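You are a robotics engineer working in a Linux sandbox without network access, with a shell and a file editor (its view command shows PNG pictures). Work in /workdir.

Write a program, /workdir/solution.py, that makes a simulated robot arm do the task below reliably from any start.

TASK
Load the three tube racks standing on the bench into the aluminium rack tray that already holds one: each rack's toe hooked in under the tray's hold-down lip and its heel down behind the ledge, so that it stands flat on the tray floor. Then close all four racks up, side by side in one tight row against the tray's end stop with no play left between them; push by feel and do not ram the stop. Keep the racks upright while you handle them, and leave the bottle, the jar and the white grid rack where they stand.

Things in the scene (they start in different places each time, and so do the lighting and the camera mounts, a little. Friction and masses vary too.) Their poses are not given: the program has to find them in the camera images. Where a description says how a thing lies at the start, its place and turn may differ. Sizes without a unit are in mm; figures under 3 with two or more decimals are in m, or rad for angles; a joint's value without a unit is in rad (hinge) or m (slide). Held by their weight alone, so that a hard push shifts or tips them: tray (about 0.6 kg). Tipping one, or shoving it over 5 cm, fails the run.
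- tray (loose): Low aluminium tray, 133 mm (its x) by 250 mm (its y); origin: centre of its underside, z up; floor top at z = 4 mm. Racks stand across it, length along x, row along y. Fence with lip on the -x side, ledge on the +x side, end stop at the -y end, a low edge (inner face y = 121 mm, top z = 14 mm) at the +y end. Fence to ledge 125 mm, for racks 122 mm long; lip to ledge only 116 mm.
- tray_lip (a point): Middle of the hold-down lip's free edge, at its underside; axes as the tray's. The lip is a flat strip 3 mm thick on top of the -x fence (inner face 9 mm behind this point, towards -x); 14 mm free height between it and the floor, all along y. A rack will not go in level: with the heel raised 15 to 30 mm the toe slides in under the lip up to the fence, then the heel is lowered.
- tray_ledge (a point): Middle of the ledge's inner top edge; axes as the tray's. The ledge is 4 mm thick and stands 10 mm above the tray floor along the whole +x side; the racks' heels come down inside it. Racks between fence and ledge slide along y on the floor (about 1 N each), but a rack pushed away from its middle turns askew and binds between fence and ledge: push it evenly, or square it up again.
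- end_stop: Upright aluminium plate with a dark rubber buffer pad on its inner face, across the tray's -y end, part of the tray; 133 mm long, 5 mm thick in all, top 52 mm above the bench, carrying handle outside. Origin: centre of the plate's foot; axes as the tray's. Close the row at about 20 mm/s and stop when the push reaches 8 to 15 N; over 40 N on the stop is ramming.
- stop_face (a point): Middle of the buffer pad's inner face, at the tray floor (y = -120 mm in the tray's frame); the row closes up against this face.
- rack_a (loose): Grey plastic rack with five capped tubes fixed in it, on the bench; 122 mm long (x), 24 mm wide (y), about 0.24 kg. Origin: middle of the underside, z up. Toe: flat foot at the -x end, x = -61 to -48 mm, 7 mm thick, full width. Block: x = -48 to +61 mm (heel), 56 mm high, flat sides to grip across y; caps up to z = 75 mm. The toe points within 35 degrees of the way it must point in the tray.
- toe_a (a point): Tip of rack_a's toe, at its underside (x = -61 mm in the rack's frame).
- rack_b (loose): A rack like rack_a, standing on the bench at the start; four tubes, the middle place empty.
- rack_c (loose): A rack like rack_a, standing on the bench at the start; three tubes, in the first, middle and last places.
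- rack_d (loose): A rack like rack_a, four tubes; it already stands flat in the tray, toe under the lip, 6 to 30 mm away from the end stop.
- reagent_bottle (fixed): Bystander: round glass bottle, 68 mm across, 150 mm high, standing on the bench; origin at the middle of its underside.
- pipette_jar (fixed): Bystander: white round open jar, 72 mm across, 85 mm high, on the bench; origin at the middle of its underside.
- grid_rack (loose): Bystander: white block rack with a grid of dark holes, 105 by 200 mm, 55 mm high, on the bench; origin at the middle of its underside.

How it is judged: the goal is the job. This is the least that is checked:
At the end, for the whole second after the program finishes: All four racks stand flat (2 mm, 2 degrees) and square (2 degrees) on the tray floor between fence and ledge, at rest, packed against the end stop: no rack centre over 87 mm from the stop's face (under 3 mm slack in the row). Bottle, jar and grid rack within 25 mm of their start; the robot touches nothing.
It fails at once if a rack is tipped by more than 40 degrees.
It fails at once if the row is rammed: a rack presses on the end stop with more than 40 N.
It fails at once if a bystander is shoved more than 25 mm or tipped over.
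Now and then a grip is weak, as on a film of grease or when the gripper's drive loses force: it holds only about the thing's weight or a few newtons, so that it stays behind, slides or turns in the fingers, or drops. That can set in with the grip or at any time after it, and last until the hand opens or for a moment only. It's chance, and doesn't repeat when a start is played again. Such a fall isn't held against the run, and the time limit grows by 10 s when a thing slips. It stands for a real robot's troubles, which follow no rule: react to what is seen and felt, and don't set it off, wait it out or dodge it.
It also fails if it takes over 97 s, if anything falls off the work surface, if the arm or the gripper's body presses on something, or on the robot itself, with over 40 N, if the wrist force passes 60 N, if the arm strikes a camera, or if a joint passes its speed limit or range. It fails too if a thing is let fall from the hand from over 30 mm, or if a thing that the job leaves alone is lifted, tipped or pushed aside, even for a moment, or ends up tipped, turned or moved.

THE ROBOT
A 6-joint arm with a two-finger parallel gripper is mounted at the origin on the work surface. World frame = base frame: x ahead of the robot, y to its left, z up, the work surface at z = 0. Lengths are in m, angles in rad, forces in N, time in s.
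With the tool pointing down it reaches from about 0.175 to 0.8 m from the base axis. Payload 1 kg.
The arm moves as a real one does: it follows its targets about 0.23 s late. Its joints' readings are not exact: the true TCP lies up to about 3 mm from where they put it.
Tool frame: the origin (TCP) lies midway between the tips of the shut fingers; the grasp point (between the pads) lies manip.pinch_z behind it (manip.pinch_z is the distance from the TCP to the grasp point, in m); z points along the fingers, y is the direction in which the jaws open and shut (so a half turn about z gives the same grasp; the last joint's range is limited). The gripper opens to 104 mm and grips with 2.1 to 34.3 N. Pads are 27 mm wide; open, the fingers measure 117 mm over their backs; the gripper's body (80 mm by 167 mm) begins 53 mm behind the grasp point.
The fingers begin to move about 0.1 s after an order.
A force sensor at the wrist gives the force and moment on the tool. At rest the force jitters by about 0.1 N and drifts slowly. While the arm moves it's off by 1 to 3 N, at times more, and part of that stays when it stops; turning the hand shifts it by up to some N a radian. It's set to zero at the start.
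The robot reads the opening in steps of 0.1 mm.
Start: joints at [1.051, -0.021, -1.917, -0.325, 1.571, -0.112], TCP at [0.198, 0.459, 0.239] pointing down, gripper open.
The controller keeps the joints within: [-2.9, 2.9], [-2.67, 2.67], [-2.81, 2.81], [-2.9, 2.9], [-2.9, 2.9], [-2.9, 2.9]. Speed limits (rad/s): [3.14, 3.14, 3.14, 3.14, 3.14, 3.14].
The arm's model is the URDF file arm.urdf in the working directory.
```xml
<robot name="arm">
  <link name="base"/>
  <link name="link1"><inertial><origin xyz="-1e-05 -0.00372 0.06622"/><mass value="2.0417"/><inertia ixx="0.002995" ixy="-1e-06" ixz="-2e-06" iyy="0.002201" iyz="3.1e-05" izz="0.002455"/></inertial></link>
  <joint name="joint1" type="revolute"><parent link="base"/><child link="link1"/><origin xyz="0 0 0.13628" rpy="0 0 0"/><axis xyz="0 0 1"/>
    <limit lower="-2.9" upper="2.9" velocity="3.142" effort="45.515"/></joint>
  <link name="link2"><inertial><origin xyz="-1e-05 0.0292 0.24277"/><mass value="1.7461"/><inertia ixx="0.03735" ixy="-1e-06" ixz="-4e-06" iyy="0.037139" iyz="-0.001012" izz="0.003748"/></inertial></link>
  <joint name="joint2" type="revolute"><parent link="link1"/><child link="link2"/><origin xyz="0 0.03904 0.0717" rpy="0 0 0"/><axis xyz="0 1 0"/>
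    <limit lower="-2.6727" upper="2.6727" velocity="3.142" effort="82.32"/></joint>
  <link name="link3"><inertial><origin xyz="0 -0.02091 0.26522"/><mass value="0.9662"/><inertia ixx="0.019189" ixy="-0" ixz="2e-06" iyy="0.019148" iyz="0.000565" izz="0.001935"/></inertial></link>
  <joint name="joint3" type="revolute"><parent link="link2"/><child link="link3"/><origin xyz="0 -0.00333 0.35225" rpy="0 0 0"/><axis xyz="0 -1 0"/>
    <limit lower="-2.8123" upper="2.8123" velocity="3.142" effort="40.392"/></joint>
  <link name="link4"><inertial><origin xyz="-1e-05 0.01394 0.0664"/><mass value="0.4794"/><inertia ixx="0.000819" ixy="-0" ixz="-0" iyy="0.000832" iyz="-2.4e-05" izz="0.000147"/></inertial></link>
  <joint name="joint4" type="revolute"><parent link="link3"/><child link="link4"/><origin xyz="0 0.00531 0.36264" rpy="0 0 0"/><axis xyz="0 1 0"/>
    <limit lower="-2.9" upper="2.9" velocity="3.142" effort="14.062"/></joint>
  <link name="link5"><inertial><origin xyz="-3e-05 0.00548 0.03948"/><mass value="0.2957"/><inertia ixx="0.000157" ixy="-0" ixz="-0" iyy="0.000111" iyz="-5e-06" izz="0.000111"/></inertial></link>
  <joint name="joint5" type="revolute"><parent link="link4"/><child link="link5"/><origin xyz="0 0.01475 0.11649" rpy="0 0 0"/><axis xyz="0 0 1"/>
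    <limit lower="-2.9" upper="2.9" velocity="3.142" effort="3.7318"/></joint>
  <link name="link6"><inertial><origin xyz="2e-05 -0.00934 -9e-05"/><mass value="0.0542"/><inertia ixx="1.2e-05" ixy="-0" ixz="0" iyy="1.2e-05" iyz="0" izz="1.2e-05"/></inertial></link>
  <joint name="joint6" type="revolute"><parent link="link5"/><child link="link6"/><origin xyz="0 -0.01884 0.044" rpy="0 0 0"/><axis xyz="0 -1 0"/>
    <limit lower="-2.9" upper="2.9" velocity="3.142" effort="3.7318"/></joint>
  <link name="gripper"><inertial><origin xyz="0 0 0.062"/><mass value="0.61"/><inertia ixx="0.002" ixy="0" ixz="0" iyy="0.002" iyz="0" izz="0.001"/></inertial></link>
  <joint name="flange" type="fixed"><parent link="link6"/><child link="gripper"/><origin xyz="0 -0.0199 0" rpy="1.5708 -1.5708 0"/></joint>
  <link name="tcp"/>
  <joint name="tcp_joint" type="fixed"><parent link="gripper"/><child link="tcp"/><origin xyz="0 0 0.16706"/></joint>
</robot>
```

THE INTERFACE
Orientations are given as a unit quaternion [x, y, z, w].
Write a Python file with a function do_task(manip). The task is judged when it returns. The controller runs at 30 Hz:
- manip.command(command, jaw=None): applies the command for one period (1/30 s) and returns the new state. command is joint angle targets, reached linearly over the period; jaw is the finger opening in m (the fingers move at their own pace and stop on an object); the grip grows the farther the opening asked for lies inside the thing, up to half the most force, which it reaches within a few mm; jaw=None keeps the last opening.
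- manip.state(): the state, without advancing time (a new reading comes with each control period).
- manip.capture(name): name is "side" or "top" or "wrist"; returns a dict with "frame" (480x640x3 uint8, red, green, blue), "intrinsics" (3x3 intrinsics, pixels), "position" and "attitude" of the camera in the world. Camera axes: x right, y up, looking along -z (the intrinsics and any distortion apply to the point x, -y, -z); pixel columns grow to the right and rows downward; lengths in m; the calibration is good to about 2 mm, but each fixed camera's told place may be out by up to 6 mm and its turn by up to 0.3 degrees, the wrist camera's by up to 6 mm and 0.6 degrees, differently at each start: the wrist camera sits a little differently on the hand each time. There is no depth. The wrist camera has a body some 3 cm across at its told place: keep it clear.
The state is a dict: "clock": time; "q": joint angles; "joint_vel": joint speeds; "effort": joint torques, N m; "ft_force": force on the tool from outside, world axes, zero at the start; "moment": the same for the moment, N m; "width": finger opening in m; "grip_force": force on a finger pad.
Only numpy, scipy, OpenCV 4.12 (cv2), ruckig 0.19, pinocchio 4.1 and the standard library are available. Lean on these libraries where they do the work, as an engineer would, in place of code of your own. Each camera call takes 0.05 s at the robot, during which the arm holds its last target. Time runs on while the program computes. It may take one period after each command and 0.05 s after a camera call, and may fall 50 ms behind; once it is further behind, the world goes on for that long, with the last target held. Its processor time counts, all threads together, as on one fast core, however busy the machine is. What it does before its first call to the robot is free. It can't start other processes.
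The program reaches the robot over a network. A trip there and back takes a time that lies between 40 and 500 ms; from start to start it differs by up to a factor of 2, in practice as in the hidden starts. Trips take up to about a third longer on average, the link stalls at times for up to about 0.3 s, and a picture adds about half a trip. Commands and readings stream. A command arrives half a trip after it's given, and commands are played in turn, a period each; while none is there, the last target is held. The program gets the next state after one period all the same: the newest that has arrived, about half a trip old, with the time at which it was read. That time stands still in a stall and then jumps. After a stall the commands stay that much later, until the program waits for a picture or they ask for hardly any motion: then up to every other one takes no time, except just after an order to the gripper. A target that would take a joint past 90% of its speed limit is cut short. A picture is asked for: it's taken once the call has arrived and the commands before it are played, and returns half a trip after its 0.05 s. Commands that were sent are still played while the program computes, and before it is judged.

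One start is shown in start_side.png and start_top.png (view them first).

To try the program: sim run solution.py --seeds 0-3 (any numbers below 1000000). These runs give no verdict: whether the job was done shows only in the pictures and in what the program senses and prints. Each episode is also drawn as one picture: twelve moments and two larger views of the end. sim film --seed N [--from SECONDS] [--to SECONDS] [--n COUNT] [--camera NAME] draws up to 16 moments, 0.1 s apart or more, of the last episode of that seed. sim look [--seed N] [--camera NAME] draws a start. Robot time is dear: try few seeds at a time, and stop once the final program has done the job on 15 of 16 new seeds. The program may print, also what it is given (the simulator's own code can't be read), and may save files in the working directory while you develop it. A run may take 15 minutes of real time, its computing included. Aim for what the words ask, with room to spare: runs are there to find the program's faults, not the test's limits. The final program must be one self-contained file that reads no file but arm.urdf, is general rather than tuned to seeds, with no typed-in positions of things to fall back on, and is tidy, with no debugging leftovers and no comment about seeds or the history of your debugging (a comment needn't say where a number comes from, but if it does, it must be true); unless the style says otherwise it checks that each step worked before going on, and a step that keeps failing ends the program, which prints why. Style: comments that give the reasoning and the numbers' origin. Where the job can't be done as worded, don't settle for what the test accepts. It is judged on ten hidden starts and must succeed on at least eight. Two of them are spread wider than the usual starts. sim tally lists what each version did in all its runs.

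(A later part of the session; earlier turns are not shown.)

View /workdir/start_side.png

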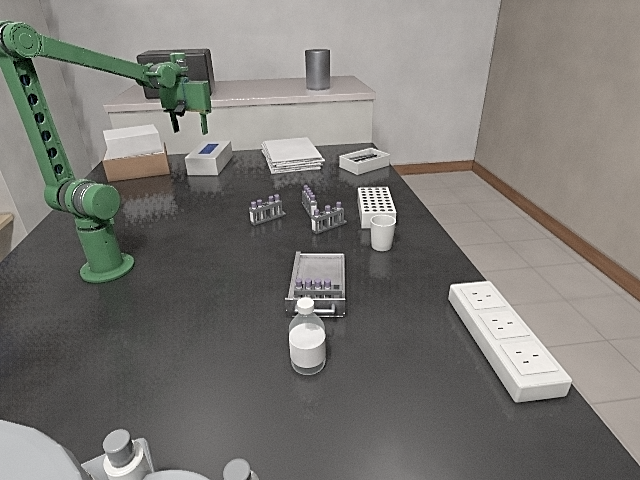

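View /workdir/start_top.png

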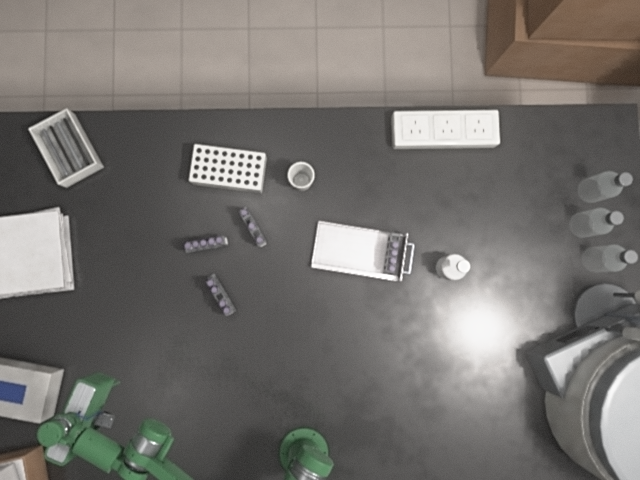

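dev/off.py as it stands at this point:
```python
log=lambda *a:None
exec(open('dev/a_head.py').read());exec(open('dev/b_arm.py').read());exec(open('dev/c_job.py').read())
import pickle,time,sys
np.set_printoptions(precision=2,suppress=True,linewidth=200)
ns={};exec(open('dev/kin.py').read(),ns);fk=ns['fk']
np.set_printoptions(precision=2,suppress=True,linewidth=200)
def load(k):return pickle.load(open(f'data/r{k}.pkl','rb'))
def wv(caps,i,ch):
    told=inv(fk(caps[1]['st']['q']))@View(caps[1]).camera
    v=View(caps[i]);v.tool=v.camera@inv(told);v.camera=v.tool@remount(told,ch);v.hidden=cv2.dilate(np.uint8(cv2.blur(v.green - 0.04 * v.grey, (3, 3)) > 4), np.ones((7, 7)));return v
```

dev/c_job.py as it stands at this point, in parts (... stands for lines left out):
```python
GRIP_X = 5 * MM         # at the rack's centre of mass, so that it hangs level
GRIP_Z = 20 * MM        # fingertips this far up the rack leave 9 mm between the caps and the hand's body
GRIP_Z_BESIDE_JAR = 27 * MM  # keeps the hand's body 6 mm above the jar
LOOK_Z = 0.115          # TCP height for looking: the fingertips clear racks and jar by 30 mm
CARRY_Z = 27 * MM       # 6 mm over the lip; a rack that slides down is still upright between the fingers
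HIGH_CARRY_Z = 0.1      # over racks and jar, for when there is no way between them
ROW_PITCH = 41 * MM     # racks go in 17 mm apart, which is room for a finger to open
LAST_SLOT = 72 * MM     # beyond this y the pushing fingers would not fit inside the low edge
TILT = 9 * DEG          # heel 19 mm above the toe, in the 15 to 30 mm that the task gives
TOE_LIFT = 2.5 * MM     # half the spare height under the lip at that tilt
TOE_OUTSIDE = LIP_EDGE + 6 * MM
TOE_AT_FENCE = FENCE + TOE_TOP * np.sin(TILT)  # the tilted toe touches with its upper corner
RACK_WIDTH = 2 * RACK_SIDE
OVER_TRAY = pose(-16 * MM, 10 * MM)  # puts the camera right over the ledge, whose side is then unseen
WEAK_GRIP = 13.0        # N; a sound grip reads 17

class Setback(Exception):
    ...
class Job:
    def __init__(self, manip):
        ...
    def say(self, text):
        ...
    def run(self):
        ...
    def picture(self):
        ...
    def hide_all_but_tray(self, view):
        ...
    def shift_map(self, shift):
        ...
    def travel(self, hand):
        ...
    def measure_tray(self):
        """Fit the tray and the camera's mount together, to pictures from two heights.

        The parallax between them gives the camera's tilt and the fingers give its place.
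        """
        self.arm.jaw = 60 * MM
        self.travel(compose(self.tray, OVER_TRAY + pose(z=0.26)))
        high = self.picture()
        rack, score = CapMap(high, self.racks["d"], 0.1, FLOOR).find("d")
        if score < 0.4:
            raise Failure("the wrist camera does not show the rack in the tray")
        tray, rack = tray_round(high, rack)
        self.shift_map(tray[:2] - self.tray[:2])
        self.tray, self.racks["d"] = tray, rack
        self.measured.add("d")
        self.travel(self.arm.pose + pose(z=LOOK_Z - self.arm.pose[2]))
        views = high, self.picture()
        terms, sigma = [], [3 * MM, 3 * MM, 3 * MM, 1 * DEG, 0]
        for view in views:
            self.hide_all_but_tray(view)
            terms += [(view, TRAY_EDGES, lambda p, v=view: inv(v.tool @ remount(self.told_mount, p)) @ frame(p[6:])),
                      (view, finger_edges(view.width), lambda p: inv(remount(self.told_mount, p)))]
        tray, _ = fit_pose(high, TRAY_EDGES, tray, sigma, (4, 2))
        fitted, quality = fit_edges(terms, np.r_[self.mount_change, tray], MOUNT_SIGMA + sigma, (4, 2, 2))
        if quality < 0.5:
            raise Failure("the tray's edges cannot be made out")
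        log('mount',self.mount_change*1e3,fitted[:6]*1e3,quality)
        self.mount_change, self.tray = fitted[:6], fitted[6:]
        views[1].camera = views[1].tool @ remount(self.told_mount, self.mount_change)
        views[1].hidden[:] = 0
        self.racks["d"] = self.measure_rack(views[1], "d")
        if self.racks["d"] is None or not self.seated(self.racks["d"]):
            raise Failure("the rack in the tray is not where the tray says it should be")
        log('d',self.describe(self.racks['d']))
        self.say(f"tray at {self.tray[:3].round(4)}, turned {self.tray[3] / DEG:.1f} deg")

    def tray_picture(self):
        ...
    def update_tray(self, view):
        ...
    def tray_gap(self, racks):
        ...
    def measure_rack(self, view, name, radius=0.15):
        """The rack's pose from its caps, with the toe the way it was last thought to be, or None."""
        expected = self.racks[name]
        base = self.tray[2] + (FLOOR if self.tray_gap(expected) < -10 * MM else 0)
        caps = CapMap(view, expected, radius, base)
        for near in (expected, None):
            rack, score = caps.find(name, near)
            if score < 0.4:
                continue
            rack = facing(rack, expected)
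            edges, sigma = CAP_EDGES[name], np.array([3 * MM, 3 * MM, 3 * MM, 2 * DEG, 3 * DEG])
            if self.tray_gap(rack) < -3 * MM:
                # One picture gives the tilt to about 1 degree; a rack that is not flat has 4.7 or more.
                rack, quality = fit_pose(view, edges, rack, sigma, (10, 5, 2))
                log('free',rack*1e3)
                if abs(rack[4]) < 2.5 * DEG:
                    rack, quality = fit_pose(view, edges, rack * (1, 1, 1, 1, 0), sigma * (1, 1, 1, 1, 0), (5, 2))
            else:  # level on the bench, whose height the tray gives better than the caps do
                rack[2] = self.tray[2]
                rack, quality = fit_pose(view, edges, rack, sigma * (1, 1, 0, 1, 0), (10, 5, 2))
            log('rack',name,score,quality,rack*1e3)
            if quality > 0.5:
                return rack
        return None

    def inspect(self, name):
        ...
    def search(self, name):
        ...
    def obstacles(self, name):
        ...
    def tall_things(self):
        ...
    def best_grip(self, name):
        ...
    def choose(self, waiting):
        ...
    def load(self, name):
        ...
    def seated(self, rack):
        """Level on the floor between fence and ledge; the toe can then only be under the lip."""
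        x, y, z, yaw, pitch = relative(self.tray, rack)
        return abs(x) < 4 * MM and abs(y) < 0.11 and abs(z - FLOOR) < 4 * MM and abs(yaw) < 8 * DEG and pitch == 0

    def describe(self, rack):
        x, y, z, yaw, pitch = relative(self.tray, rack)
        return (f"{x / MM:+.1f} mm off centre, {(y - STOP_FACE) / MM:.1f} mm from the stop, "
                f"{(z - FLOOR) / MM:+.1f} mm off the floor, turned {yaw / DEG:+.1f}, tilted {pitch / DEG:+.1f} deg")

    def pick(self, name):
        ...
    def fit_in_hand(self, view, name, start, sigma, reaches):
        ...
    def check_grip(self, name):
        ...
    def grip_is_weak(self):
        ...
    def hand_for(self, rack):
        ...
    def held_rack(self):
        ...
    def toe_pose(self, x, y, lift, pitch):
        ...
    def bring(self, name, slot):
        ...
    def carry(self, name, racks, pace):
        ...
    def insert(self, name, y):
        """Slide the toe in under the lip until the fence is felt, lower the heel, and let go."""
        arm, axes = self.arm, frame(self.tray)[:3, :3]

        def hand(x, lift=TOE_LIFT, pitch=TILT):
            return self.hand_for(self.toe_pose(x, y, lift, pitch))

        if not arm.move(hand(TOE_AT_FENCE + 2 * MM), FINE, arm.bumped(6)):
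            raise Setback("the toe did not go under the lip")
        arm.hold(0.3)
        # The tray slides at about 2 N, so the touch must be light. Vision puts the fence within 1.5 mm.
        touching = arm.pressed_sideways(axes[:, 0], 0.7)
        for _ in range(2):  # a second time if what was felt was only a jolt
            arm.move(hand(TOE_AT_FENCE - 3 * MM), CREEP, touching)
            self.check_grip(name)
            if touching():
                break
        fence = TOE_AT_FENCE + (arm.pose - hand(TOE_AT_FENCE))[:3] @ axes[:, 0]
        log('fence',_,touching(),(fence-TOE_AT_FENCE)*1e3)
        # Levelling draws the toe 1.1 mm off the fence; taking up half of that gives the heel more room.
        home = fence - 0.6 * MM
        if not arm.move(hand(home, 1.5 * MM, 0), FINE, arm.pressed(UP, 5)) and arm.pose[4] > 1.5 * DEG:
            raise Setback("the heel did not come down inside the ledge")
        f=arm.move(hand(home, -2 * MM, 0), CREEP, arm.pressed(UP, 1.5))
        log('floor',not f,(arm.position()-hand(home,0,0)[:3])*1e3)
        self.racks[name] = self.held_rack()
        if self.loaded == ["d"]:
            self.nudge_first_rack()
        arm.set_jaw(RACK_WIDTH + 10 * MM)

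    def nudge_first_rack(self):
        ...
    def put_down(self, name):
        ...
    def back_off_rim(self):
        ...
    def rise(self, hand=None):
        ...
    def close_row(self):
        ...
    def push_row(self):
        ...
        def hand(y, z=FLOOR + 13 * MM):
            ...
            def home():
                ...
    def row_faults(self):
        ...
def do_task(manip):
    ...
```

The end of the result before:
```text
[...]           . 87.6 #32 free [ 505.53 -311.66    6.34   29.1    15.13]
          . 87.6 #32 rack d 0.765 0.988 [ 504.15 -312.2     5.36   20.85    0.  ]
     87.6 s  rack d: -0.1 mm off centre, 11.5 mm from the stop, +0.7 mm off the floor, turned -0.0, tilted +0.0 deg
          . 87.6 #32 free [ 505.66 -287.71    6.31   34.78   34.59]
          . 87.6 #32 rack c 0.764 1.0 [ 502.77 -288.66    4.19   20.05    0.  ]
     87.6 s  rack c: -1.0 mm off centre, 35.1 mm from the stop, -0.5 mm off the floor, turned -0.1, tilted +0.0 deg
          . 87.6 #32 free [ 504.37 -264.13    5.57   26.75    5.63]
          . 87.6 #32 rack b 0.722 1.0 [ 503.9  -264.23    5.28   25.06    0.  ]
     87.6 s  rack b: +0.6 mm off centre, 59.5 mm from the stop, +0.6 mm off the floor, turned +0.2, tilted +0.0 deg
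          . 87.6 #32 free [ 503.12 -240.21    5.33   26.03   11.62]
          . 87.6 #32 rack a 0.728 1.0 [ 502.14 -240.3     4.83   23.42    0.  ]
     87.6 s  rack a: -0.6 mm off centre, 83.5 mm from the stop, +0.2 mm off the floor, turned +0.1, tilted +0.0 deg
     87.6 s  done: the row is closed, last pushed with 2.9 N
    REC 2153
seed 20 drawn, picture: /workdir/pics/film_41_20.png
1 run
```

```bash
cd /workdir; python3 - <<'E'
exec(open('dev/sub.py').read())
sub('dev/c_job.py',[
("TOE_LIFT = 2.5 * MM     # half the spare height under the lip at that tilt","TOE_LIFT = 3.2 * MM     # of 5.6 mm spare under the lip; held racks meet the floor about 0.6 mm early"),
("to about 1 degree; a rack that is not flat has 4.7 or more.","to 2 degrees; a heel left on the ledge makes 4.7."),
("abs(rack[4]) < 2.5 * DEG","abs(rack[4]) < 3.3 * DEG"),
("axes[:, 0], 0.7)","axes[:, 0], 0.55)"),("The tray slides at about 2 N, so the touch must be light. Vision puts the fence within 1.5 mm.","The tray slides or swivels at 1 to 2 N, so the touch must be light."),
("        f=arm.move(hand(home, -2 * MM, 0), CREEP, arm.pressed(UP, 1.5))\n        log('floor',not f,","        arm.move(hand(home, -2 * MM, 0), CREEP, arm.pressed(UP, 1.5))\n        log('floor',True,"),
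('''        self.say(f"tray at {self.tray[:3].round(4)}, turned {self.tray[3] / DEG:.1f} deg")''','''        self.say(f"tray at x {self.tray[0]:.3f}, y {self.tray[1]:.3f}, turned {self.tray[3] / DEG:.1f} deg")'''),
('''f"{(z - FLOOR) / MM:+.1f} mm off the floor, turned {yaw / DEG:+.1f}, tilted {pitch / DEG:+.1f} deg")''','''f"{(z - FLOOR) / MM:+.1f} mm off the floor, turned {yaw / DEG:+.1f} deg")'''),
('''        x, y, z, yaw, pitch = relative(self.tray, rack)
        return (f"''','''        x, y, z, yaw, _ = relative(self.tray, rack)
        return (f"'''),
])
E
cat > dev/fin.sh <<'E'
cd /workdir; cat dev/a_head.py dev/b_arm.py dev/c_job.py | grep -v '^ *log(' > solution.py
E
sh dev/fin.sh; wc solution.py; awk 'length>120' solution.py; sed -n '/^# -* motion/,$p' solution.py | head -420
```

```bash
cd /workdir; sed -n '/^# -* motion/,$p' solution.py | tail -n +421
```

```text
 1199  7991 61775 solution.py
# -------------------------------------------------------------------------------------- motion

Pace = namedtuple("Pace", "speed accel turn")  # m/s, m/s^2, and rad/s for the fastest joint
TRAVEL = Pace(0.55, 1.5, 2.0)
APPROACH = Pace(0.2, 0.7, 1.0)
CARRY = Pace(0.28, 0.6, 1.6)    # gentle, so that the rack's weight can still be felt
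CROSS = Pace(0.1, 0.4, 0.9)     # over the tray: if the rack drops, stop before the tray is shoved far
FINE = Pace(0.05, 0.25, 0.6)
LANDING = Pace(0.012, 0.2, 0.3)  # the arm gives about 1 mm to 3 N, so this overshoots by some 10 N
PUSH = Pace(0.02, 0.2, 0.3)     # the speed that the task gives for closing the row
CREEP = Pace(0.005, 0.1, 0.1)   # a contact is felt some 0.25 s late, which is 1.3 mm at this speed

PERIOD = 1 / 30
LAG = 0.09            # the joints follow like two first-order lags of this length (fitted to a recording)
WRIST_RANGE = 2.86    # the last joint stops at 2.9
SENSOR_LEVER = 0.17   # from the flange, where the wrist's moment is taken, to the fingertips
UP = np.array([0.0, 0.0, 1.0])
SHOULDER_OFFSET = 0.0558  # sideways offset of the tool from the arm's plane, summed from the URDF


def wrist_angle(poses):
    """The last joint's angle with the hand pointing down at these poses."""
    x, y = poses[..., 0], poses[..., 1]
    return np.arctan2(y, x) - np.arcsin(SHOULDER_OFFSET / np.maximum(np.hypot(x, y), 0.1)) - poses[..., 3]


def within_wrist_range(hand):
    """The same place with the nearest yaw that the last joint can reach."""
    angle = wrist_angle(hand)
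    return hand + pose(yaw=angle - np.clip(wrap(angle), -WRIST_RANGE, WRIST_RANGE))


def bezier(controls, count=30):
    """Poses along Bezier curves; the control poses lie along the last axis but one."""
    controls = np.asarray(controls)
    order, t = controls.shape[-2] - 1, np.linspace(0, 1, count)[:, None]
    k = np.arange(order + 1)
    return (comb(order, k) * t ** k * (1 - t) ** (order - k)) @ controls


class Arm:
    def __init__(self, manip):
        self.manip, self.jaw = manip, None
        self.model = pin.buildModelFromUrdf("arm.urdf")
        self.data, self.tcp = self.model.createData(), self.model.getFrameId("tcp")
        self.state = manip.state()
        self.wrenches = deque([np.r_[self.state["ft_force"], self.state["moment"]]], maxlen=8)
        self.q = np.array(self.state["q"])  # where the arm was last sent, as joints and as a pose
        tool = self.forward(self.q)
        self.pose = within_wrist_range(pose(*tool[:3, 3], np.arctan2(tool[1, 0], tool[0, 0])))

    def forward(self, q):
        pin.framesForwardKinematics(self.model, self.data, np.asarray(q))
        return self.data.oMf[self.tcp].homogeneous

    def inverse(self, hand, q):
        goal = pin.SE3(frame(hand) @ FLIP)
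        for _ in range(30):
            error = pin.log6(pin.SE3(self.forward(q)).actInv(goal)).vector
            if np.linalg.norm(error) < 1e-6:
                if np.all(np.abs(q) < self.model.upperPositionLimit - 0.005):
                    return q
                break
            q = q + np.linalg.solve(pin.computeFrameJacobian(self.model, self.data, q, self.tcp), error)
        raise Failure(f"the arm cannot reach {np.round(hand, 3)}")

    def position(self):
        return self.forward(self.state["q"])[:3, 3].copy()

    def force(self, readings=3):
        return np.mean(list(self.wrenches)[-readings:], 0)[:3]

    def side_force(self, readings=2):
        """A level force near the fingertips, from its moment, which is far less noisy than the force."""
        return np.cross(UP, np.mean(list(self.wrenches)[-readings:], 0)[3:]) / SENSOR_LEVER

    def send(self, q):
        limit = self.model.upperPositionLimit - 0.005
        self.state = self.manip.command(np.clip(q, -limit, limit), self.jaw)
        self.wrenches.append(np.r_[self.state["ft_force"], self.state["moment"]])

    def hold(self, seconds, until=None):
        for _ in range(round(seconds / PERIOD)):
            self.send(self.q)
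            if until and until():
                break

    def set_jaw(self, width):
        """Move the fingers and wait until they are there, or have stopped on something."""
        self.jaw, widths = width, deque(maxlen=4)

        def done():
            widths.append(self.state["width"])
            stopped = len(widths) == 4 and np.ptp(widths) < 0.15 * MM and self.state["grip_force"] > 1
            return abs(widths[-1] - width) < 1.5 * MM or (stopped and width < widths[-1])
        self.hold(1.2, done)

    def follow(self, poses, pace, stop=None):
        """Run along poses spaced evenly in time. Returns False if `stop()` cut the move short."""
        joints = [self.q]
        for hand in poses[1:]:
            joints.append(self.inverse(hand, joints[-1]))
        step = max(np.linalg.norm(np.diff(poses[:, :3], axis=0), axis=1).max(),
                   np.abs(np.diff(joints, axis=0)).max() * pace.speed / pace.turn, 1e-6)
        along = step * np.arange(len(poses))
        path = CubicSpline(along, joints)
        limits, profile = ruckig.InputParameter(1), ruckig.Trajectory(1)
        limits.target_position = [along[-1]]
        limits.max_velocity, limits.max_acceleration, limits.max_jerk = [pace.speed], [pace.accel], [4 * pace.accel]
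        ruckig.Ruckig(1).calculate(limits, profile)
        for t in np.arange(PERIOD, profile.duration + PERIOD, PERIOD):
            (s,), (v,), (a,) = profile.at_time(min(t, profile.duration))
            # Leading the target by the inverse of the lag keeps the arm on the path and on time.
            self.send(path(s) + path(s, 1) * (2 * LAG * v + LAG ** 2 * a) + path(s, 2) * (LAG * v) ** 2)
            if stop and stop():
                self.q, self.pose = path(s), CubicSpline(along, poses)(s)
                return False
        self.q, self.pose = joints[-1], poses[-1]
        return True

    def move(self, hand, pace, stop=None, via=()):
        """Go straight to a pose, or on a curve drawn towards the `via` poses."""
        return self.follow(bezier([self.pose, *via, hand]), pace, stop)

    def pressed(self, direction, limit):
        """A test for more than `limit` N along a direction, over what is felt now."""
        rest = self.force(5)
        return lambda: (self.force() - rest) @ direction > limit

    def pressed_sideways(self, direction, limit):
        rest = self.side_force(5)
        return lambda: (self.side_force() - rest) @ direction > limit

    def bumped(self, limit):
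        rest = self.force(5)
        return lambda: np.linalg.norm(self.force() - rest) > limit


# ------------------------------------------------------------------------------------ planning

class Clearance:
    """Distance in plan view to the nearest of some convex outlines."""
    CELL, CORNER, SIZE = 2 * MM, np.array([-0.2, -0.85]), (550, 850)

    def __init__(self, outlines):
        free = np.ones(self.SIZE, np.uint8)
        for points in outlines:
            cells = ((points[:, :2] - self.CORNER) / self.CELL * 16).round().astype(np.int32)
            cv2.fillConvexPoly(free, cv2.convexHull(np.ascontiguousarray(cells[:, ::-1])), 0, shift=4)
        self.distance = np.minimum(cv2.distanceTransform(free, cv2.DIST_L2, 5) * self.CELL, 1.0)

    def __call__(self, poses, points):
        """The least distance of the points, for each pose that carries them."""
        cells = np.clip(((spread(poses, points) - self.CORNER) / self.CELL + 0.5).astype(int), 0,
                        np.subtract(self.SIZE, 1))
        return self.distance[cells[..., 0], cells[..., 1]].min(-1)


# A rack and the fingers on it, covered by discs: their centres in the rack's frame, and their radius.
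LOAD_DISCS = np.array([(x, 0) for x in np.linspace(-51, 51, 8)] + [(x, y) for x in (-2, 12) for y in (-9, 9)]) * MM
LOAD_RADIUS = 15 * MM
HAND_RADIUS = 95 * MM  # half the diagonal of the gripper's body
HAND_OUTLINE = outline(-40 * MM, 40 * MM, -84 * MM, 84 * MM)
ORIGIN = np.zeros((1, 2))


def plan_carry(start, goal, solid, tall, tray_area):
    """A level curve for the rack between the things on the bench, or None if none is clear.

    The curve's two inner control poses are found by the cross-entropy method.
    """
    rng = np.random.default_rng(0)
    mean, sigma = np.linspace(start, goal, 4)[1:3], np.tile(pose(0.15, 0.15, 0, 1.2), (2, 1))
    # Ask for 10 mm of room, except near the ends of the curve, which have what they have.
    first, last = solid(np.array([start, goal]), LOAD_DISCS) - LOAD_RADIUS - 2 * MM
    gained = np.linspace(0, 50 * MM, 50)
    needed = np.minimum(first + gained, last + gained[::-1]).clip(max=10 * MM)
    inner = mean[None]
    for count in (500, 150, 150, 100, 100):
        inner = np.concatenate([inner, mean + sigma * rng.standard_normal((count, 2, 5))])
        ends = np.broadcast_to([start, goal], inner.shape)
        paths = bezier(np.concatenate([ends[:, :1], inner, ends[:, 1:]], 1), 50)
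        room = solid(paths, LOAD_DISCS) - LOAD_RADIUS
        reach = np.hypot(paths[..., 0], paths[..., 1])
        fault = np.max([needed - room, 0.02 * (np.abs(wrist_angle(paths)) - WRIST_RANGE - 0.02),
                        reach - max(0.76, reach[0, 0]), min(0.25, reach[0, 0]) - reach], axis=(0, 2)).clip(0)
        steps = np.linalg.norm(np.diff(paths, axis=1) * (1, 1, 0, CARRY.speed / CARRY.turn, 0), axis=2)
        # Over the tray the rack goes slowly, and should be lined up already in case it drops there.
        over_tray = tray_area(paths, LOAD_DISCS) < 2 * LOAD_RADIUS
        astray = (3 * np.abs(paths[..., 3] - goal[3])
                  + 20 * np.abs((paths[..., :2] - goal[:2]) @ frame(goal)[:2, 0]))
        cost = (25 * (steps.max(1) + steps.mean(1)) + 300 * fault + 40 * (30 * MM - room).clip(0).mean(1)
                + np.sum((over_tray * (1 + astray))[:, 1:] * steps, 1)
                + 10 * (HAND_RADIUS + 15 * MM - tall(paths, ORIGIN)).clip(0).mean(1))
        order = np.argsort(cost)[:15]
        inner = inner[order]
        mean, sigma = inner[:5].mean(0), inner.std(0)
    return paths[order[0]] if fault[order[0]] < 0.5 * MM else None


# ------------------------------------------------------------------------------------- the job

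GRIP_X = 5 * MM         # at the rack's centre of mass, so that it hangs level
GRIP_Z = 20 * MM        # fingertips this far up the rack leave 9 mm between the caps and the hand's body
GRIP_Z_BESIDE_JAR = 27 * MM  # keeps the hand's body 6 mm above the jar
LOOK_Z = 0.115          # TCP height for looking: the fingertips clear racks and jar by 30 mm
CARRY_Z = 27 * MM       # 6 mm over the lip; a rack that slides down is still upright between the fingers
HIGH_CARRY_Z = 0.1      # over racks and jar, for when there is no way between them
ROW_PITCH = 41 * MM     # racks go in 17 mm apart, which is room for a finger to open
LAST_SLOT = 72 * MM     # beyond this y the pushing fingers would not fit inside the low edge
TILT = 9 * DEG          # heel 19 mm above the toe, in the 15 to 30 mm that the task gives
TOE_LIFT = 3.2 * MM     # of 5.6 mm spare under the lip; held racks meet the floor about 0.6 mm early
TOE_OUTSIDE = LIP_EDGE + 6 * MM
TOE_AT_FENCE = FENCE + TOE_TOP * np.sin(TILT)  # the tilted toe touches with its upper corner
RACK_WIDTH = 2 * RACK_SIDE
OVER_TRAY = pose(-16 * MM, 10 * MM)  # puts the camera right over the ledge, whose side is then unseen
WEAK_GRIP = 13.0        # N; a sound grip reads 17


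class Setback(Exception):
    """A try that went wrong but can be repeated once the rack has been put down."""


class Job:
    def __init__(self, manip):
        self.manip, self.arm = manip, Arm(manip)
        top = View(manip.capture("top"))
        self.racks, self.tray = survey(top)
        self.things = other_things(top, self.racks, self.tray)
        self.measured = set()   # what the wrist camera has seen; for racks, which end is the toe too
        self.loaded = ["d"]     # the racks in the tray, from the stop outwards
        view = View(manip.capture("wrist"))
        self.told_mount = inv(self.arm.forward(self.arm.q)) @ view.camera
        self.mount_change, _ = mount_from_fingers(view, self.told_mount, self.arm.state["width"])
        self.grip = self.grip_seen = None  # the held rack's pose in the hand: for use, and as pictured
        self.way_back = None    # while a rack crosses the tray's rim, the path it is on

    def say(self, text):
        print(f"{self.arm.state['clock']:5.1f} s  {text}")

    def run(self):
        self.measure_tray()
        waiting = [name for name in TUBES if name not in self.loaded]
        while waiting:
            name = self.choose(waiting)
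            self.load(name)
            waiting.remove(name)
        self.close_row()

    # ---- looking

    def picture(self):
        """A wrist picture with the corrected mount, and the hand marked as being in the way."""
        self.arm.hold(0.1)
        view = View(self.manip.capture("wrist"))
        view.tool = view.camera @ inv(self.told_mount)
        view.camera = view.tool @ remount(self.told_mount, self.mount_change)
        view.width = self.arm.state["width"]
        view.hidden = cv2.dilate(np.uint8(cv2.blur(view.green - 0.04 * view.grey, (3, 3)) > 4), np.ones((7, 7)))
        return view

    def hide_all_but_tray(self, view):
        """Mark the racks and the fingers' pads, whose edges could be taken for the tray's."""
        for rack in self.racks.values():
            if np.linalg.norm(rack[:2] - self.tray[:2]) < 0.25:
                view.hidden |= view.silhouette(apply(frame(rack), RACK_BLOCK), 6)
        for side in (-1, 1):
            pad = box((-FINGER_HALF, FINGER_HALF), side * (view.width / 2 + np.array([0, FINGER_TIP])),
                      (0, -FINGER_LENGTH))
            view.hidden |= view.silhouette(apply(view.tool, pad), 5)

    def shift_map(self, shift):
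        """The top camera's error is much the same for neighbours, so one correction serves for all."""
        self.things = [thing + shift for thing in self.things]
        for name in set(self.racks) - self.measured:
            self.racks[name] = self.racks[name] + pose(*shift)

    def travel(self, hand):
        """Move the empty hand above the racks, and higher still when passing the bottle."""
        hand = within_wrist_range(hand)
        ends, via = np.array([self.arm.pose, hand]), ()
        if self.tall_things()(bezier(ends), ORIGIN).min() < 70 * MM:
            via = ends.copy()
            via[:, 2] = 0.24
        if not self.arm.move(hand, TRAVEL, self.arm.bumped(20), via):
            raise Failure("the hand ran into something")

    def measure_tray(self):
        """Fit the tray and the camera's mount together, to pictures from two heights.

        The parallax between them gives the camera's tilt and the fingers give its place.
        """
        self.arm.jaw = 60 * MM
        self.travel(compose(self.tray, OVER_TRAY + pose(z=0.26)))
        high = self.picture()
        rack, score = CapMap(high, self.racks["d"], 0.1, FLOOR).find("d")
        if score < 0.4:
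            raise Failure("the wrist camera does not show the rack in the tray")
        tray, rack = tray_round(high, rack)
        self.shift_map(tray[:2] - self.tray[:2])
        self.tray, self.racks["d"] = tray, rack
        self.measured.add("d")
        self.travel(self.arm.pose + pose(z=LOOK_Z - self.arm.pose[2]))
        views = high, self.picture()
        terms, sigma = [], [3 * MM, 3 * MM, 3 * MM, 1 * DEG, 0]
        for view in views:
            self.hide_all_but_tray(view)
            terms += [(view, TRAY_EDGES, lambda p, v=view: inv(v.tool @ remount(self.told_mount, p)) @ frame(p[6:])),
                      (view, finger_edges(view.width), lambda p: inv(remount(self.told_mount, p)))]
        tray, _ = fit_pose(high, TRAY_EDGES, tray, sigma, (4, 2))
        fitted, quality = fit_edges(terms, np.r_[self.mount_change, tray], MOUNT_SIGMA + sigma, (4, 2, 2))
        if quality < 0.5:
            raise Failure("the tray's edges cannot be made out")
        self.mount_change, self.tray = fitted[:6], fitted[6:]
        views[1].camera = views[1].tool @ remount(self.told_mount, self.mount_change)
        views[1].hidden[:] = 0
        self.racks["d"] = self.measure_rack(views[1], "d")
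        if self.racks["d"] is None or not self.seated(self.racks["d"]):
            raise Failure("the rack in the tray is not where the tray says it should be")
        self.say(f"tray at x {self.tray[0]:.3f}, y {self.tray[1]:.3f}, turned {self.tray[3] / DEG:.1f} deg")

    def tray_picture(self):
        """The whole tray, from the stop to the low end."""
        self.travel(compose(self.tray, OVER_TRAY + pose(z=0.14)))
        return self.picture()

    def update_tray(self, view):
        """Follow the tray, which slides at a touch. Its y shows only when its low end is in view."""
        hidden = view.hidden.copy()
        self.hide_all_but_tray(view)
        for search in (5 * MM, 30 * MM):
            steps = np.arange(-search, search + 1e-6, 0.5 * MM)
            tray = search_tray(view, SIDE_EDGES, np.array([
                compose(self.tray, pose(x=x, yaw=turn)) for x in steps[::2] for turn in 6 * steps[::2]]))
            if view.shows(view.project(apply(frame(tray), END_EDGES.points))).mean() > 0.6:
                tray = search_tray(view, END_EDGES, np.array([
                    compose(tray, pose(y=y)) for y in np.arange(-25, 10, 0.5) * MM]))
            tray, quality = fit_pose(view, TRAY_EDGES, tray, (2 * MM, 2 * MM, 1.5 * MM, 1 * DEG, 0), (4, 2))
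            if quality > 0.6:
                for name in self.loaded:
                    self.racks[name] = compose(tray, relative(self.tray, self.racks[name]))
                self.tray, view.hidden = tray, hidden
                return
        raise Failure("the tray's edges cannot be made out")

    def tray_gap(self, racks):
        """How far racks are from the tray in plan view; negative when over it."""
        points = spread(racks, LOAD_DISCS) - self.tray[:2]
        local = np.abs(points @ frame(self.tray)[:2, :2]) - (TRAY_SIDE, TRAY_END)
        return np.linalg.norm(local.clip(0), axis=-1).min(-1) - LOAD_RADIUS

    def measure_rack(self, view, name, radius=0.15):
        """The rack's pose from its caps, with the toe the way it was last thought to be, or None."""
        expected = self.racks[name]
        base = self.tray[2] + (FLOOR if self.tray_gap(expected) < -10 * MM else 0)
        caps = CapMap(view, expected, radius, base)
        for near in (expected, None):
            rack, score = caps.find(name, near)
            if score < 0.4:
                continue
            rack = facing(rack, expected)
            edges, sigma = CAP_EDGES[name], np.array([3 * MM, 3 * MM, 3 * MM, 2 * DEG, 3 * DEG])
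            if self.tray_gap(rack) < -3 * MM:
                # One picture gives the tilt to 2 degrees; a heel left on the ledge makes 4.7.
                rack, quality = fit_pose(view, edges, rack, sigma, (10, 5, 2))
                if abs(rack[4]) < 3.3 * DEG:
                    rack, quality = fit_pose(view, edges, rack * (1, 1, 1, 1, 0), sigma * (1, 1, 1, 1, 0), (5, 2))
            else:  # level on the bench, whose height the tray gives better than the caps do
                rack[2] = self.tray[2]
                rack, quality = fit_pose(view, edges, rack, sigma * (1, 1, 0, 1, 0), (10, 5, 2))
            if quality > 0.5:
                return rack
        return None

    def inspect(self, name):
        """Go over the rack and measure it, from its heel end, as it will be gripped."""
        evidence, searched = 0.0, False
        for _ in range(5):
            rack = self.racks[name]
            in_tray = self.tray_gap(rack) < -10 * MM
            # In the tray the camera goes over the ledge; elsewhere beyond the rack, to see its end face.
            hand = compose(rack * (1, 1, 0, 1, 0), pose(x=OVER_TRAY[0] if in_tray else 25 * MM, z=LOOK_Z))
            if self.arm.pose[2] < CAP_TOP:
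                self.rise(hand if in_tray else None)
            self.arm.jaw = max(self.arm.jaw, 44 * MM)
            if np.abs(relative(within_wrist_range(hand), self.arm.pose)).max() > 1e-4:
                self.travel(hand)
            view = self.picture()
            found = self.measure_rack(view, name)
            if found is None:
                if searched:
                    break
                self.search(name)
                searched = True
                continue
            offset = relative(rack, found)
            well_placed = np.hypot(*offset[:2]) < 20 * MM and abs(offset[3]) < 12 * DEG
            if name not in self.measured and not evidence and not searched and well_placed:
                self.shift_map(found[:2] - rack[:2])
            self.racks[name] = found
            if not well_placed:
                continue
            if name not in self.measured:
                evidence += heel_evidence(view, found)
                if evidence < 1:  # the toe is at this end, or it is unclear: look at the other one
                    self.racks[name], evidence = turned_round(found), -evidence
                    continue
                self.measured.add(name)
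            if in_tray:
                self.update_tray(view)
            return found
        raise Failure(f"rack {name} cannot be made out; it may have fallen over")

    def search(self, name):
        """Look for a rack that is not where it should be, from high up."""
        self.travel(self.arm.pose + pose(z=0.35 - self.arm.pose[2]))
        for view in (self.picture, lambda: View(self.manip.capture("top"))):
            caps = CapMap(view(), self.racks[name], 0.4)
            for other in set(self.racks) - {name}:
                caps.erase(self.racks[other], other)
```

```text
            rack, score = caps.find(name)
            if score > 0.3:
                self.racks[name] = facing(rack, self.racks[name])
                return
        raise Failure(f"rack {name} is lost; it may have fallen over")

    # ---- choosing

    def obstacles(self, name):
        """Everything that a low rack or a finger could hit. Toes and the tray's rim pass underneath."""
        stop = box((-TRAY_SIDE, TRAY_SIDE), (-TRAY_END - 25 * MM, STOP_FACE), [0])
        return Clearance(self.things + [apply(frame(self.tray), stop)]
                         + [apply(frame(rack), RACK_BLOCK) for other, rack in self.racks.items() if other != name])

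    def tall_things(self):
        """Only the bottle reaches up to the hand; from above it is about the size of the jar."""
        return Clearance([thing for thing in self.things if np.ptp(thing, axis=0).max() < 0.16])

    def best_grip(self, name):
        """The room that the fingers have, and the place along the rack and the opening that give it."""
        solid, options = self.obstacles(name), []
        for x, opening in itertools.product(GRIP_X + np.array([0, 10, -10, 20]) * MM, np.array([44, 37, 32]) * MM):
            backs = box(x + np.linspace(-1, 1, 5) * FINGER_HALF, np.array([-1, 1]) * (opening / 2 + 9 * MM), [0])
            options.append((solid(self.racks[name], backs[:, :2]), x, opening))
        return max(options, key=lambda o: min(o[0], 6 * MM) - 0.1 * abs(o[1] - GRIP_X) + 0.1 * o[2])

    def choose(self, waiting):
        """Of the racks that the fingers can get at, the nearest: that clears the way for the rest."""
        return min(waiting, key=lambda n: self.tray_gap(self.racks[n]) - 100 * min(self.best_grip(n)[0], 5 * MM))

    # ---- handling one rack

    def load(self, name):
        slot = relative(self.tray, self.racks[self.loaded[-1]])[1] + ROW_PITCH
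        farthest = LAST_SLOT - (len(TUBES) - 1 - len(self.loaded)) * ROW_PITCH  # leaves room for the rest
        for tries in itertools.count():
            rack = self.inspect(name)
            if self.seated(rack) and relative(self.tray, rack)[1] < max(farthest, slot + 5 * MM):
                self.loaded.append(name)
                self.say(f"rack {name} stands in the tray: {self.describe(rack)}")
                return
            if tries == 5:
                raise Failure(f"rack {name} is still not in the tray after {tries} tries")
            try:
                self.pick(name)
                self.insert(name, self.bring(name, slot))
            except Setback as setback:
                self.say(f"rack {name}: {setback}")
                crossing = self.way_back is not None
                self.put_down(name)
                gap = self.tray_gap(self.racks[name])
                if gap > -10 * MM and (crossing or gap < 30 * MM):  # it may have knocked the tray
                    self.rise()
                    self.update_tray(self.tray_picture())

    def seated(self, rack):
        """Level on the floor between fence and ledge; the toe can then only be under the lip."""
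        x, y, z, yaw, pitch = relative(self.tray, rack)
        return abs(x) < 4 * MM and abs(y) < 0.11 and abs(z - FLOOR) < 4 * MM and abs(yaw) < 8 * DEG and pitch == 0

    def describe(self, rack):
        x, y, z, yaw, _ = relative(self.tray, rack)
        return (f"{x / MM:+.1f} mm off centre, {(y - STOP_FACE) / MM:.1f} mm from the stop, "
                f"{(z - FLOOR) / MM:+.1f} mm off the floor, turned {yaw / DEG:+.1f} deg")

    def pick(self, name):
        arm, rack = self.arm, self.racks[name]
        self.grip = self.way_back = None
        room, x, opening = self.best_grip(name)
        if room < 1 * MM:
            raise Failure(f"there is no room for the fingers beside rack {name}")
        beside_jar = self.tall_things()(compose(rack, pose(x=x)), HAND_OUTLINE) < 15 * MM
        z = GRIP_Z_BESIDE_JAR if beside_jar else GRIP_Z
        wanted = compose(rack, pose(x=x, z=z))
        # The last joint falls 16 degrees short of some racks; the closing fingers turn those square.
        hand = within_wrist_range(wanted)
        askew = abs(wrap(hand[3] - wanted[3]))
        arm.jaw = opening + 2 * FINGER_HALF * np.tan(askew) * (opening < 40 * MM)
        # Line up sideways while still above the caps, then go straight down.
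        above = hand + pose(z=arm.pose[2] - hand[2])
        offset = relative(above, arm.pose)
        if abs(offset[1]) > 4 * MM or abs(offset[3]) > 4 * DEG or arm.jaw < 40 * MM:
            arm.move(above, APPROACH)
        if not arm.move(hand, APPROACH, arm.bumped(10), via=[above]):
            raise Setback("the fingers met something on the way down")
        arm.set_jaw(RACK_WIDTH - 10 * MM)
        if abs(arm.state["width"] - RACK_WIDTH) > 2 * MM:
            raise Setback(f"the fingers closed to {arm.state['width'] / MM:.1f} mm")
        # The fingers set the rack's y and yaw in the hand, the bench its height; x is measured anew.
        view = self.picture()
        nominal = pose(x=-x, z=-z)
        grip, quality = self.fit_in_hand(view, name, nominal, (3 * MM, MM, 0, 0, 0), (12, 5, 2))
        if quality < 0.35:
            raise Setback("it does not sit in the fingers as it should")
        self.grip = grip * (1, 0, 1, 0, 0)
        self.grip_seen, _ = self.fit_in_hand(view, name, grip, (3 * MM, MM, 3 * MM, 0, 0), (5, 2))
        if self.grip_is_weak():
            raise Setback("the grip is weak")

    def fit_in_hand(self, view, name, start, sigma, reaches):
        to_camera = inv(view.camera) @ view.tool @ FLIP
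        return fit_edges([(view, CAP_EDGES[name], lambda p: to_camera @ frame(p))], start, sigma, reaches)

    def check_grip(self, name):
        """The caps near the camera are as far from the fingers as the toe is, so they show its slip."""
        seen, quality = self.fit_in_hand(self.picture(), name, self.grip_seen, (3 * MM, MM, 3 * MM, 0, 0), (8, 4, 2))
        x, _, z, _, _ = seen - self.grip_seen
        # Across the line of sight, 25 degrees off the vertical, this repeats to 0.4 mm; along it to 2 mm.
        across = x * np.cos(25 * DEG) - z * np.sin(25 * DEG)
        if quality < 0.35 or abs(across) > 0.9 * MM or np.hypot(x, z) > 4 * MM:
            raise Setback("it has slipped in the fingers")
        if self.grip_is_weak():
            raise Setback("the grip has gone weak")

    def grip_is_weak(self):
        return self.arm.state["grip_force"] < WEAK_GRIP

    def hand_for(self, rack):
        """The hand's pose that puts the held rack at this pose."""
        return compose(rack, -self.grip)

    def held_rack(self):
        return compose(self.arm.pose, self.grip)

    def toe_pose(self, x, y, lift, pitch):
        """The rack's pose with its toe at x, y in the tray and `lift` above the floor."""
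        return compose(self.tray, compose(pose(x, y, FLOOR + lift, 0, pitch), pose(x=RACK_END)))

    def bring(self, name, slot):
        """Take the held rack to just before the lip, heel raised. Returns its y in the tray."""
        arm, rack = self.arm, self.held_rack()
        toe = relative(self.tray, compose(rack, pose(x=-RACK_END)))
        if self.tray_gap(rack) < -10 * MM and FENCE - 2 * MM < toe[0] < TOE_OUTSIDE + 5 * MM and toe[2] < RIM_TOP:
            # Left half in by an earlier try: lifting it straight up would lift the tray by its lip.
            y = relative(self.tray, rack)[1]
            arm.move(self.hand_for(self.toe_pose(max(toe[0], TOE_AT_FENCE + 2 * MM), y, TOE_LIFT, TILT)), FINE)
            self.check_grip(name)
            if abs(y - slot) < 5 * MM:
                return y
            arm.move(self.hand_for(self.toe_pose(TOE_OUTSIDE, y, TOE_LIFT, TILT)), FINE)
            rack = self.held_rack()
        goal = self.toe_pose(TOE_OUTSIDE, slot, CARRY_Z - FLOOR, 0)
        start = np.r_[rack[:2], goal[2], rack[3], 0]
        path = plan_carry(start, goal, self.obstacles(name), self.tall_things(),
                          Clearance([apply(frame(self.tray), TRAY_PLATE)]))
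        arm.move(self.hand_for(start), APPROACH)
        self.check_grip(name)
        if path is None:
            # There is nowhere to put it down on this way, so it is flown in one go.
            self.say(f"no low way for rack {name}; taking it over the top")
            top = pose(z=HIGH_CARRY_Z - CARRY_Z)
            for point, pace in ((start + top, APPROACH), (goal + top, CARRY), (goal, CROSS)):
                if not arm.move(self.hand_for(point), pace, arm.bumped(8)):
                    raise Setback("it ran into something")
            self.check_grip(name)
        else:
            # Stop short of the tray to check again, so as not to drag a dropped rack into it.
            gate = np.argmax(self.tray_gap(path) < 15 * MM)
            if gate > 3:
                self.carry(name, path[:gate + 1], CARRY)
                path = path[gate:]
            self.way_back = path
            self.carry(name, path, CROSS)
            self.way_back = None
        if not arm.move(self.hand_for(self.toe_pose(TOE_OUTSIDE, slot, TOE_LIFT, TILT)), FINE, arm.bumped(6)):
            raise Setback("it met something on the way down into the tray")
        return slot

    def carry(self, name, racks, pace):
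        """Take the rack along a path; stop and look whenever it seems lighter or meets something."""
        arm = self.arm
        while True:
            rest, bumped = arm.force(5), arm.bumped(5)  # carrying alone shows up to 3 N, and 1.1 N upwards
            arrived = arm.follow(np.array([self.hand_for(rack) for rack in racks]), pace,
                                 lambda: bumped() or self.grip_is_weak() or arm.force(3)[2] - rest[2] > 1.3)
            blocked = not arrived and bumped()
            if not arrived:
                arm.hold(0.3)
            self.check_grip(name)
            if arrived:
                return
            if blocked and bumped():
                raise Setback("it ran into something")
            reached = np.argmin(np.linalg.norm((racks - self.held_rack()) * (1, 1, 1, 0.1, 0), axis=1))
            racks = np.vstack([self.held_rack(), racks[min(reached + 1, len(racks) - 1):]])

    def insert(self, name, y):
        """Slide the toe in under the lip until the fence is felt, lower the heel, and let go."""
        arm, axes = self.arm, frame(self.tray)[:3, :3]

        def hand(x, lift=TOE_LIFT, pitch=TILT):
            return self.hand_for(self.toe_pose(x, y, lift, pitch))

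        if not arm.move(hand(TOE_AT_FENCE + 2 * MM), FINE, arm.bumped(6)):
            raise Setback("the toe did not go under the lip")
        arm.hold(0.3)
        # The tray slides or swivels at 1 to 2 N, so the touch must be light.
        touching = arm.pressed_sideways(axes[:, 0], 0.55)
        for _ in range(2):  # a second time if what was felt was only a jolt
            arm.move(hand(TOE_AT_FENCE - 3 * MM), CREEP, touching)
            self.check_grip(name)
            if touching():
                break
        fence = TOE_AT_FENCE + (arm.pose - hand(TOE_AT_FENCE))[:3] @ axes[:, 0]
        # Levelling draws the toe 1.1 mm off the fence; taking up half of that gives the heel more room.
        home = fence - 0.6 * MM
        if not arm.move(hand(home, 1.5 * MM, 0), FINE, arm.pressed(UP, 5)) and arm.pose[4] > 1.5 * DEG:
            raise Setback("the heel did not come down inside the ledge")
        arm.move(hand(home, -2 * MM, 0), CREEP, arm.pressed(UP, 1.5))
        self.racks[name] = self.held_rack()
        if self.loaded == ["d"]:
            self.nudge_first_rack()
        arm.set_jaw(RACK_WIDTH + 10 * MM)

    def nudge_first_rack(self):
        """Open the hand slowly, so that a finger's back slides the first rack up to the stop.

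        Four racks sliding at once take nearly as much force as moves the whole tray; with this one
        home, the last push never has more than three to move.
        """
        arm = self.arm
        back = FINGER_TIP + FINGER_TAPER * (BLOCK_TOP + self.grip[2]) / 2
        widest = 2 * (relative(self.tray, arm.pose)[1] - STOP_FACE - RACK_WIDTH - back)
        arm.set_jaw(RACK_WIDTH + 8 * MM)
        blocked = arm.bumped(6)
        for arm.jaw in np.arange(arm.jaw, min(widest, 0.104), 2 * PUSH.speed * PERIOD):
            arm.hold(PERIOD)
            if blocked():
                break
        arm.hold(0.3, blocked)
        self.racks["d"] = compose(self.tray, pose(y=STOP_FACE + RACK_SIDE, z=FLOOR))

    def put_down(self, name):
        """Stand a rack that has slipped or stuck on whatever is below it, and let go."""
        arm = self.arm
        if self.grip is not None:
            if arm.state["width"] > RACK_WIDTH - 3 * MM:
                self.back_off_rim()
                rack = self.held_rack()
                rest = np.r_[rack[:2], self.tray[2], rack[3], 0]
                if self.tray_gap(rack) < -10 * MM:  # toe on the floor, heel on the ledge
                    rest += pose(z=(FLOOR + RIM_TOP) / 2, pitch=np.arcsin((RIM_TOP - FLOOR) / (2 * RACK_END)))
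                # It may have slid down any distance, so feel for the landing: its weight and 1 N more.
                if rack[2] > rest[2]:
                    arm.move(self.hand_for(rest), LANDING, arm.pressed(UP, 3.5))
            self.racks[name] = self.held_rack() * (1, 1, 0, 1, 0)
        arm.set_jaw(max(arm.jaw, RACK_WIDTH + 10 * MM))

    def back_off_rim(self):
        """A rack would not stand on the tray's narrow rim, so from there it goes back the way it came."""
        arm, rack = self.arm, self.held_rack()
        far_side = spread(relative(self.tray, rack), LOAD_DISCS)[:, 1].max()
        if self.way_back is not None and self.tray_gap(rack) < 5 * MM and far_side > LOW_EDGE - 12 * MM:
            reached = np.argmin(np.linalg.norm(self.way_back[:, :2] - rack[:2], axis=1))
            racks = [rack, *self.way_back[:max(reached, 1)][::-1]]
            arm.follow(np.array([self.hand_for(r) for r in racks]), CROSS, arm.bumped(6))
            arm.hold(0.3)

    def rise(self, hand=None):
        """Straight up from beside a rack; on to a pose for looking if that is in the rack's plane."""
        arm = self.arm
        above = np.r_[arm.pose[:2], LOOK_Z, arm.pose[3], 0]
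        if hand is None or abs(relative(above, hand)[1]) > 3 * MM or abs(relative(above, hand)[3]) > 2 * DEG:
            arm.move(above, TRAVEL)
        else:
            arm.move(within_wrist_range(hand), TRAVEL, via=[above])

    # ---- closing the row

    def close_row(self):
        for _ in range(3):
            force = self.push_row()
            faults = self.row_faults()
            if not faults:
                self.say(f"done: the row is closed, last pushed with {force:.1f} N")
                return
            self.say("; ".join(faults))
        raise Failure("the row does not close up")

    def push_row(self):
        """Push the outer rack low down with both fingertips, spread so that it cannot turn askew."""
        arm, axes = self.arm, frame(self.tray)[:3, :3]
        lean = -20 * DEG  # fingertips first, which keeps the hand's body away from the caps

        outer = relative(self.tray, self.racks[self.loaded[-1]])
        start = outer[1] + RACK_SIDE + RACK_END * abs(outer[3]) + 6 * MM
        closed = STOP_FACE + len(self.loaded) * RACK_WIDTH
        # The hand's body overhangs the tray's sides by 2 cm; shift it if the jar or bottle stands there.
        tall = self.tall_things()
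        x = max(GRIP_X + np.array([0, -12, 12]) * MM, key=lambda x: min(12 * MM, *(
            tall(compose(self.tray, pose(x, y + 40 * MM, 0, np.pi / 2)), HAND_OUTLINE) for y in (start, closed))))

        def hand(y, z=FLOOR + 13 * MM):
            """With the fingertips' leading corners at y, z: too low to tip a rack 24 mm wide."""
            return compose(self.tray, compose(pose(x, y, z, np.pi / 2, lean), pose(x=FINGER_HALF)))

        arm.jaw = 59 * MM  # the tips then meet the posts between the rack's windows
        self.travel(hand(start, LOOK_Z))
        if not arm.move(hand(start), APPROACH, arm.bumped(10)):
            raise Failure("the fingers met something beside the row")
        arm.hold(0.3)
        rest, firm = arm.force(5), arm.pressed(axes[:, 1], 8)
        if arm.move(hand(closed + 2 * MM), PUSH, firm):
            # The last mm go slower, because the push is felt late. The row is home when the push
            # reaches 8 N, or when it has risen and stays there: the loose tray slides at 2 to 5 N,
            # and pushing on would only shove it across the bench.
            harder, felt = arm.pressed_sideways(axes[:, 1], 0.5), deque([False], maxlen=9)

            def home():
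                felt.append(harder())
                return firm() or all(felt)
            arm.move(hand(closed - 6 * MM), CREEP, home)
        arm.hold(0.3)
        force = (arm.force(5) - rest) @ axes[:, 1]
        back = arm.pose + pose(*(12 * MM * axes[:, 1]))
        arm.move(back + pose(z=0.1), APPROACH, via=[back + pose(z=10 * MM)])
        return force

    def row_faults(self):
        """What a picture of the row shows to be wrong with it, judged more strictly than the task does."""
        view, faults = self.tray_picture(), []
        for place, name in enumerate(self.loaded):
            self.racks[name] = compose(self.tray, pose(y=STOP_FACE + (place + 0.5) * RACK_WIDTH, z=FLOOR))
        self.update_tray(view)
        for place, name in enumerate(self.loaded):
            rack = self.measure_rack(view, name)
            if rack is None:
                raise Failure(f"rack {name} cannot be made out in the row")
            self.racks[name] = rack
            self.say(f"rack {name}: {self.describe(rack)}")
            _, y, _, yaw, _ = relative(self.tray, rack)
            if not self.seated(rack):
                raise Failure(f"rack {name} no longer stands flat in the tray")
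            if abs(yaw) > 1.2 * DEG or y - STOP_FACE - (place + 0.5) * RACK_WIDTH > 1.8 * MM:
                faults.append(f"rack {name} is askew or has play")
        return faults


def do_task(manip):
    try:
        Job(manip).run()
    except Failure as failure:
        print(f"stopped: {failure}")
```

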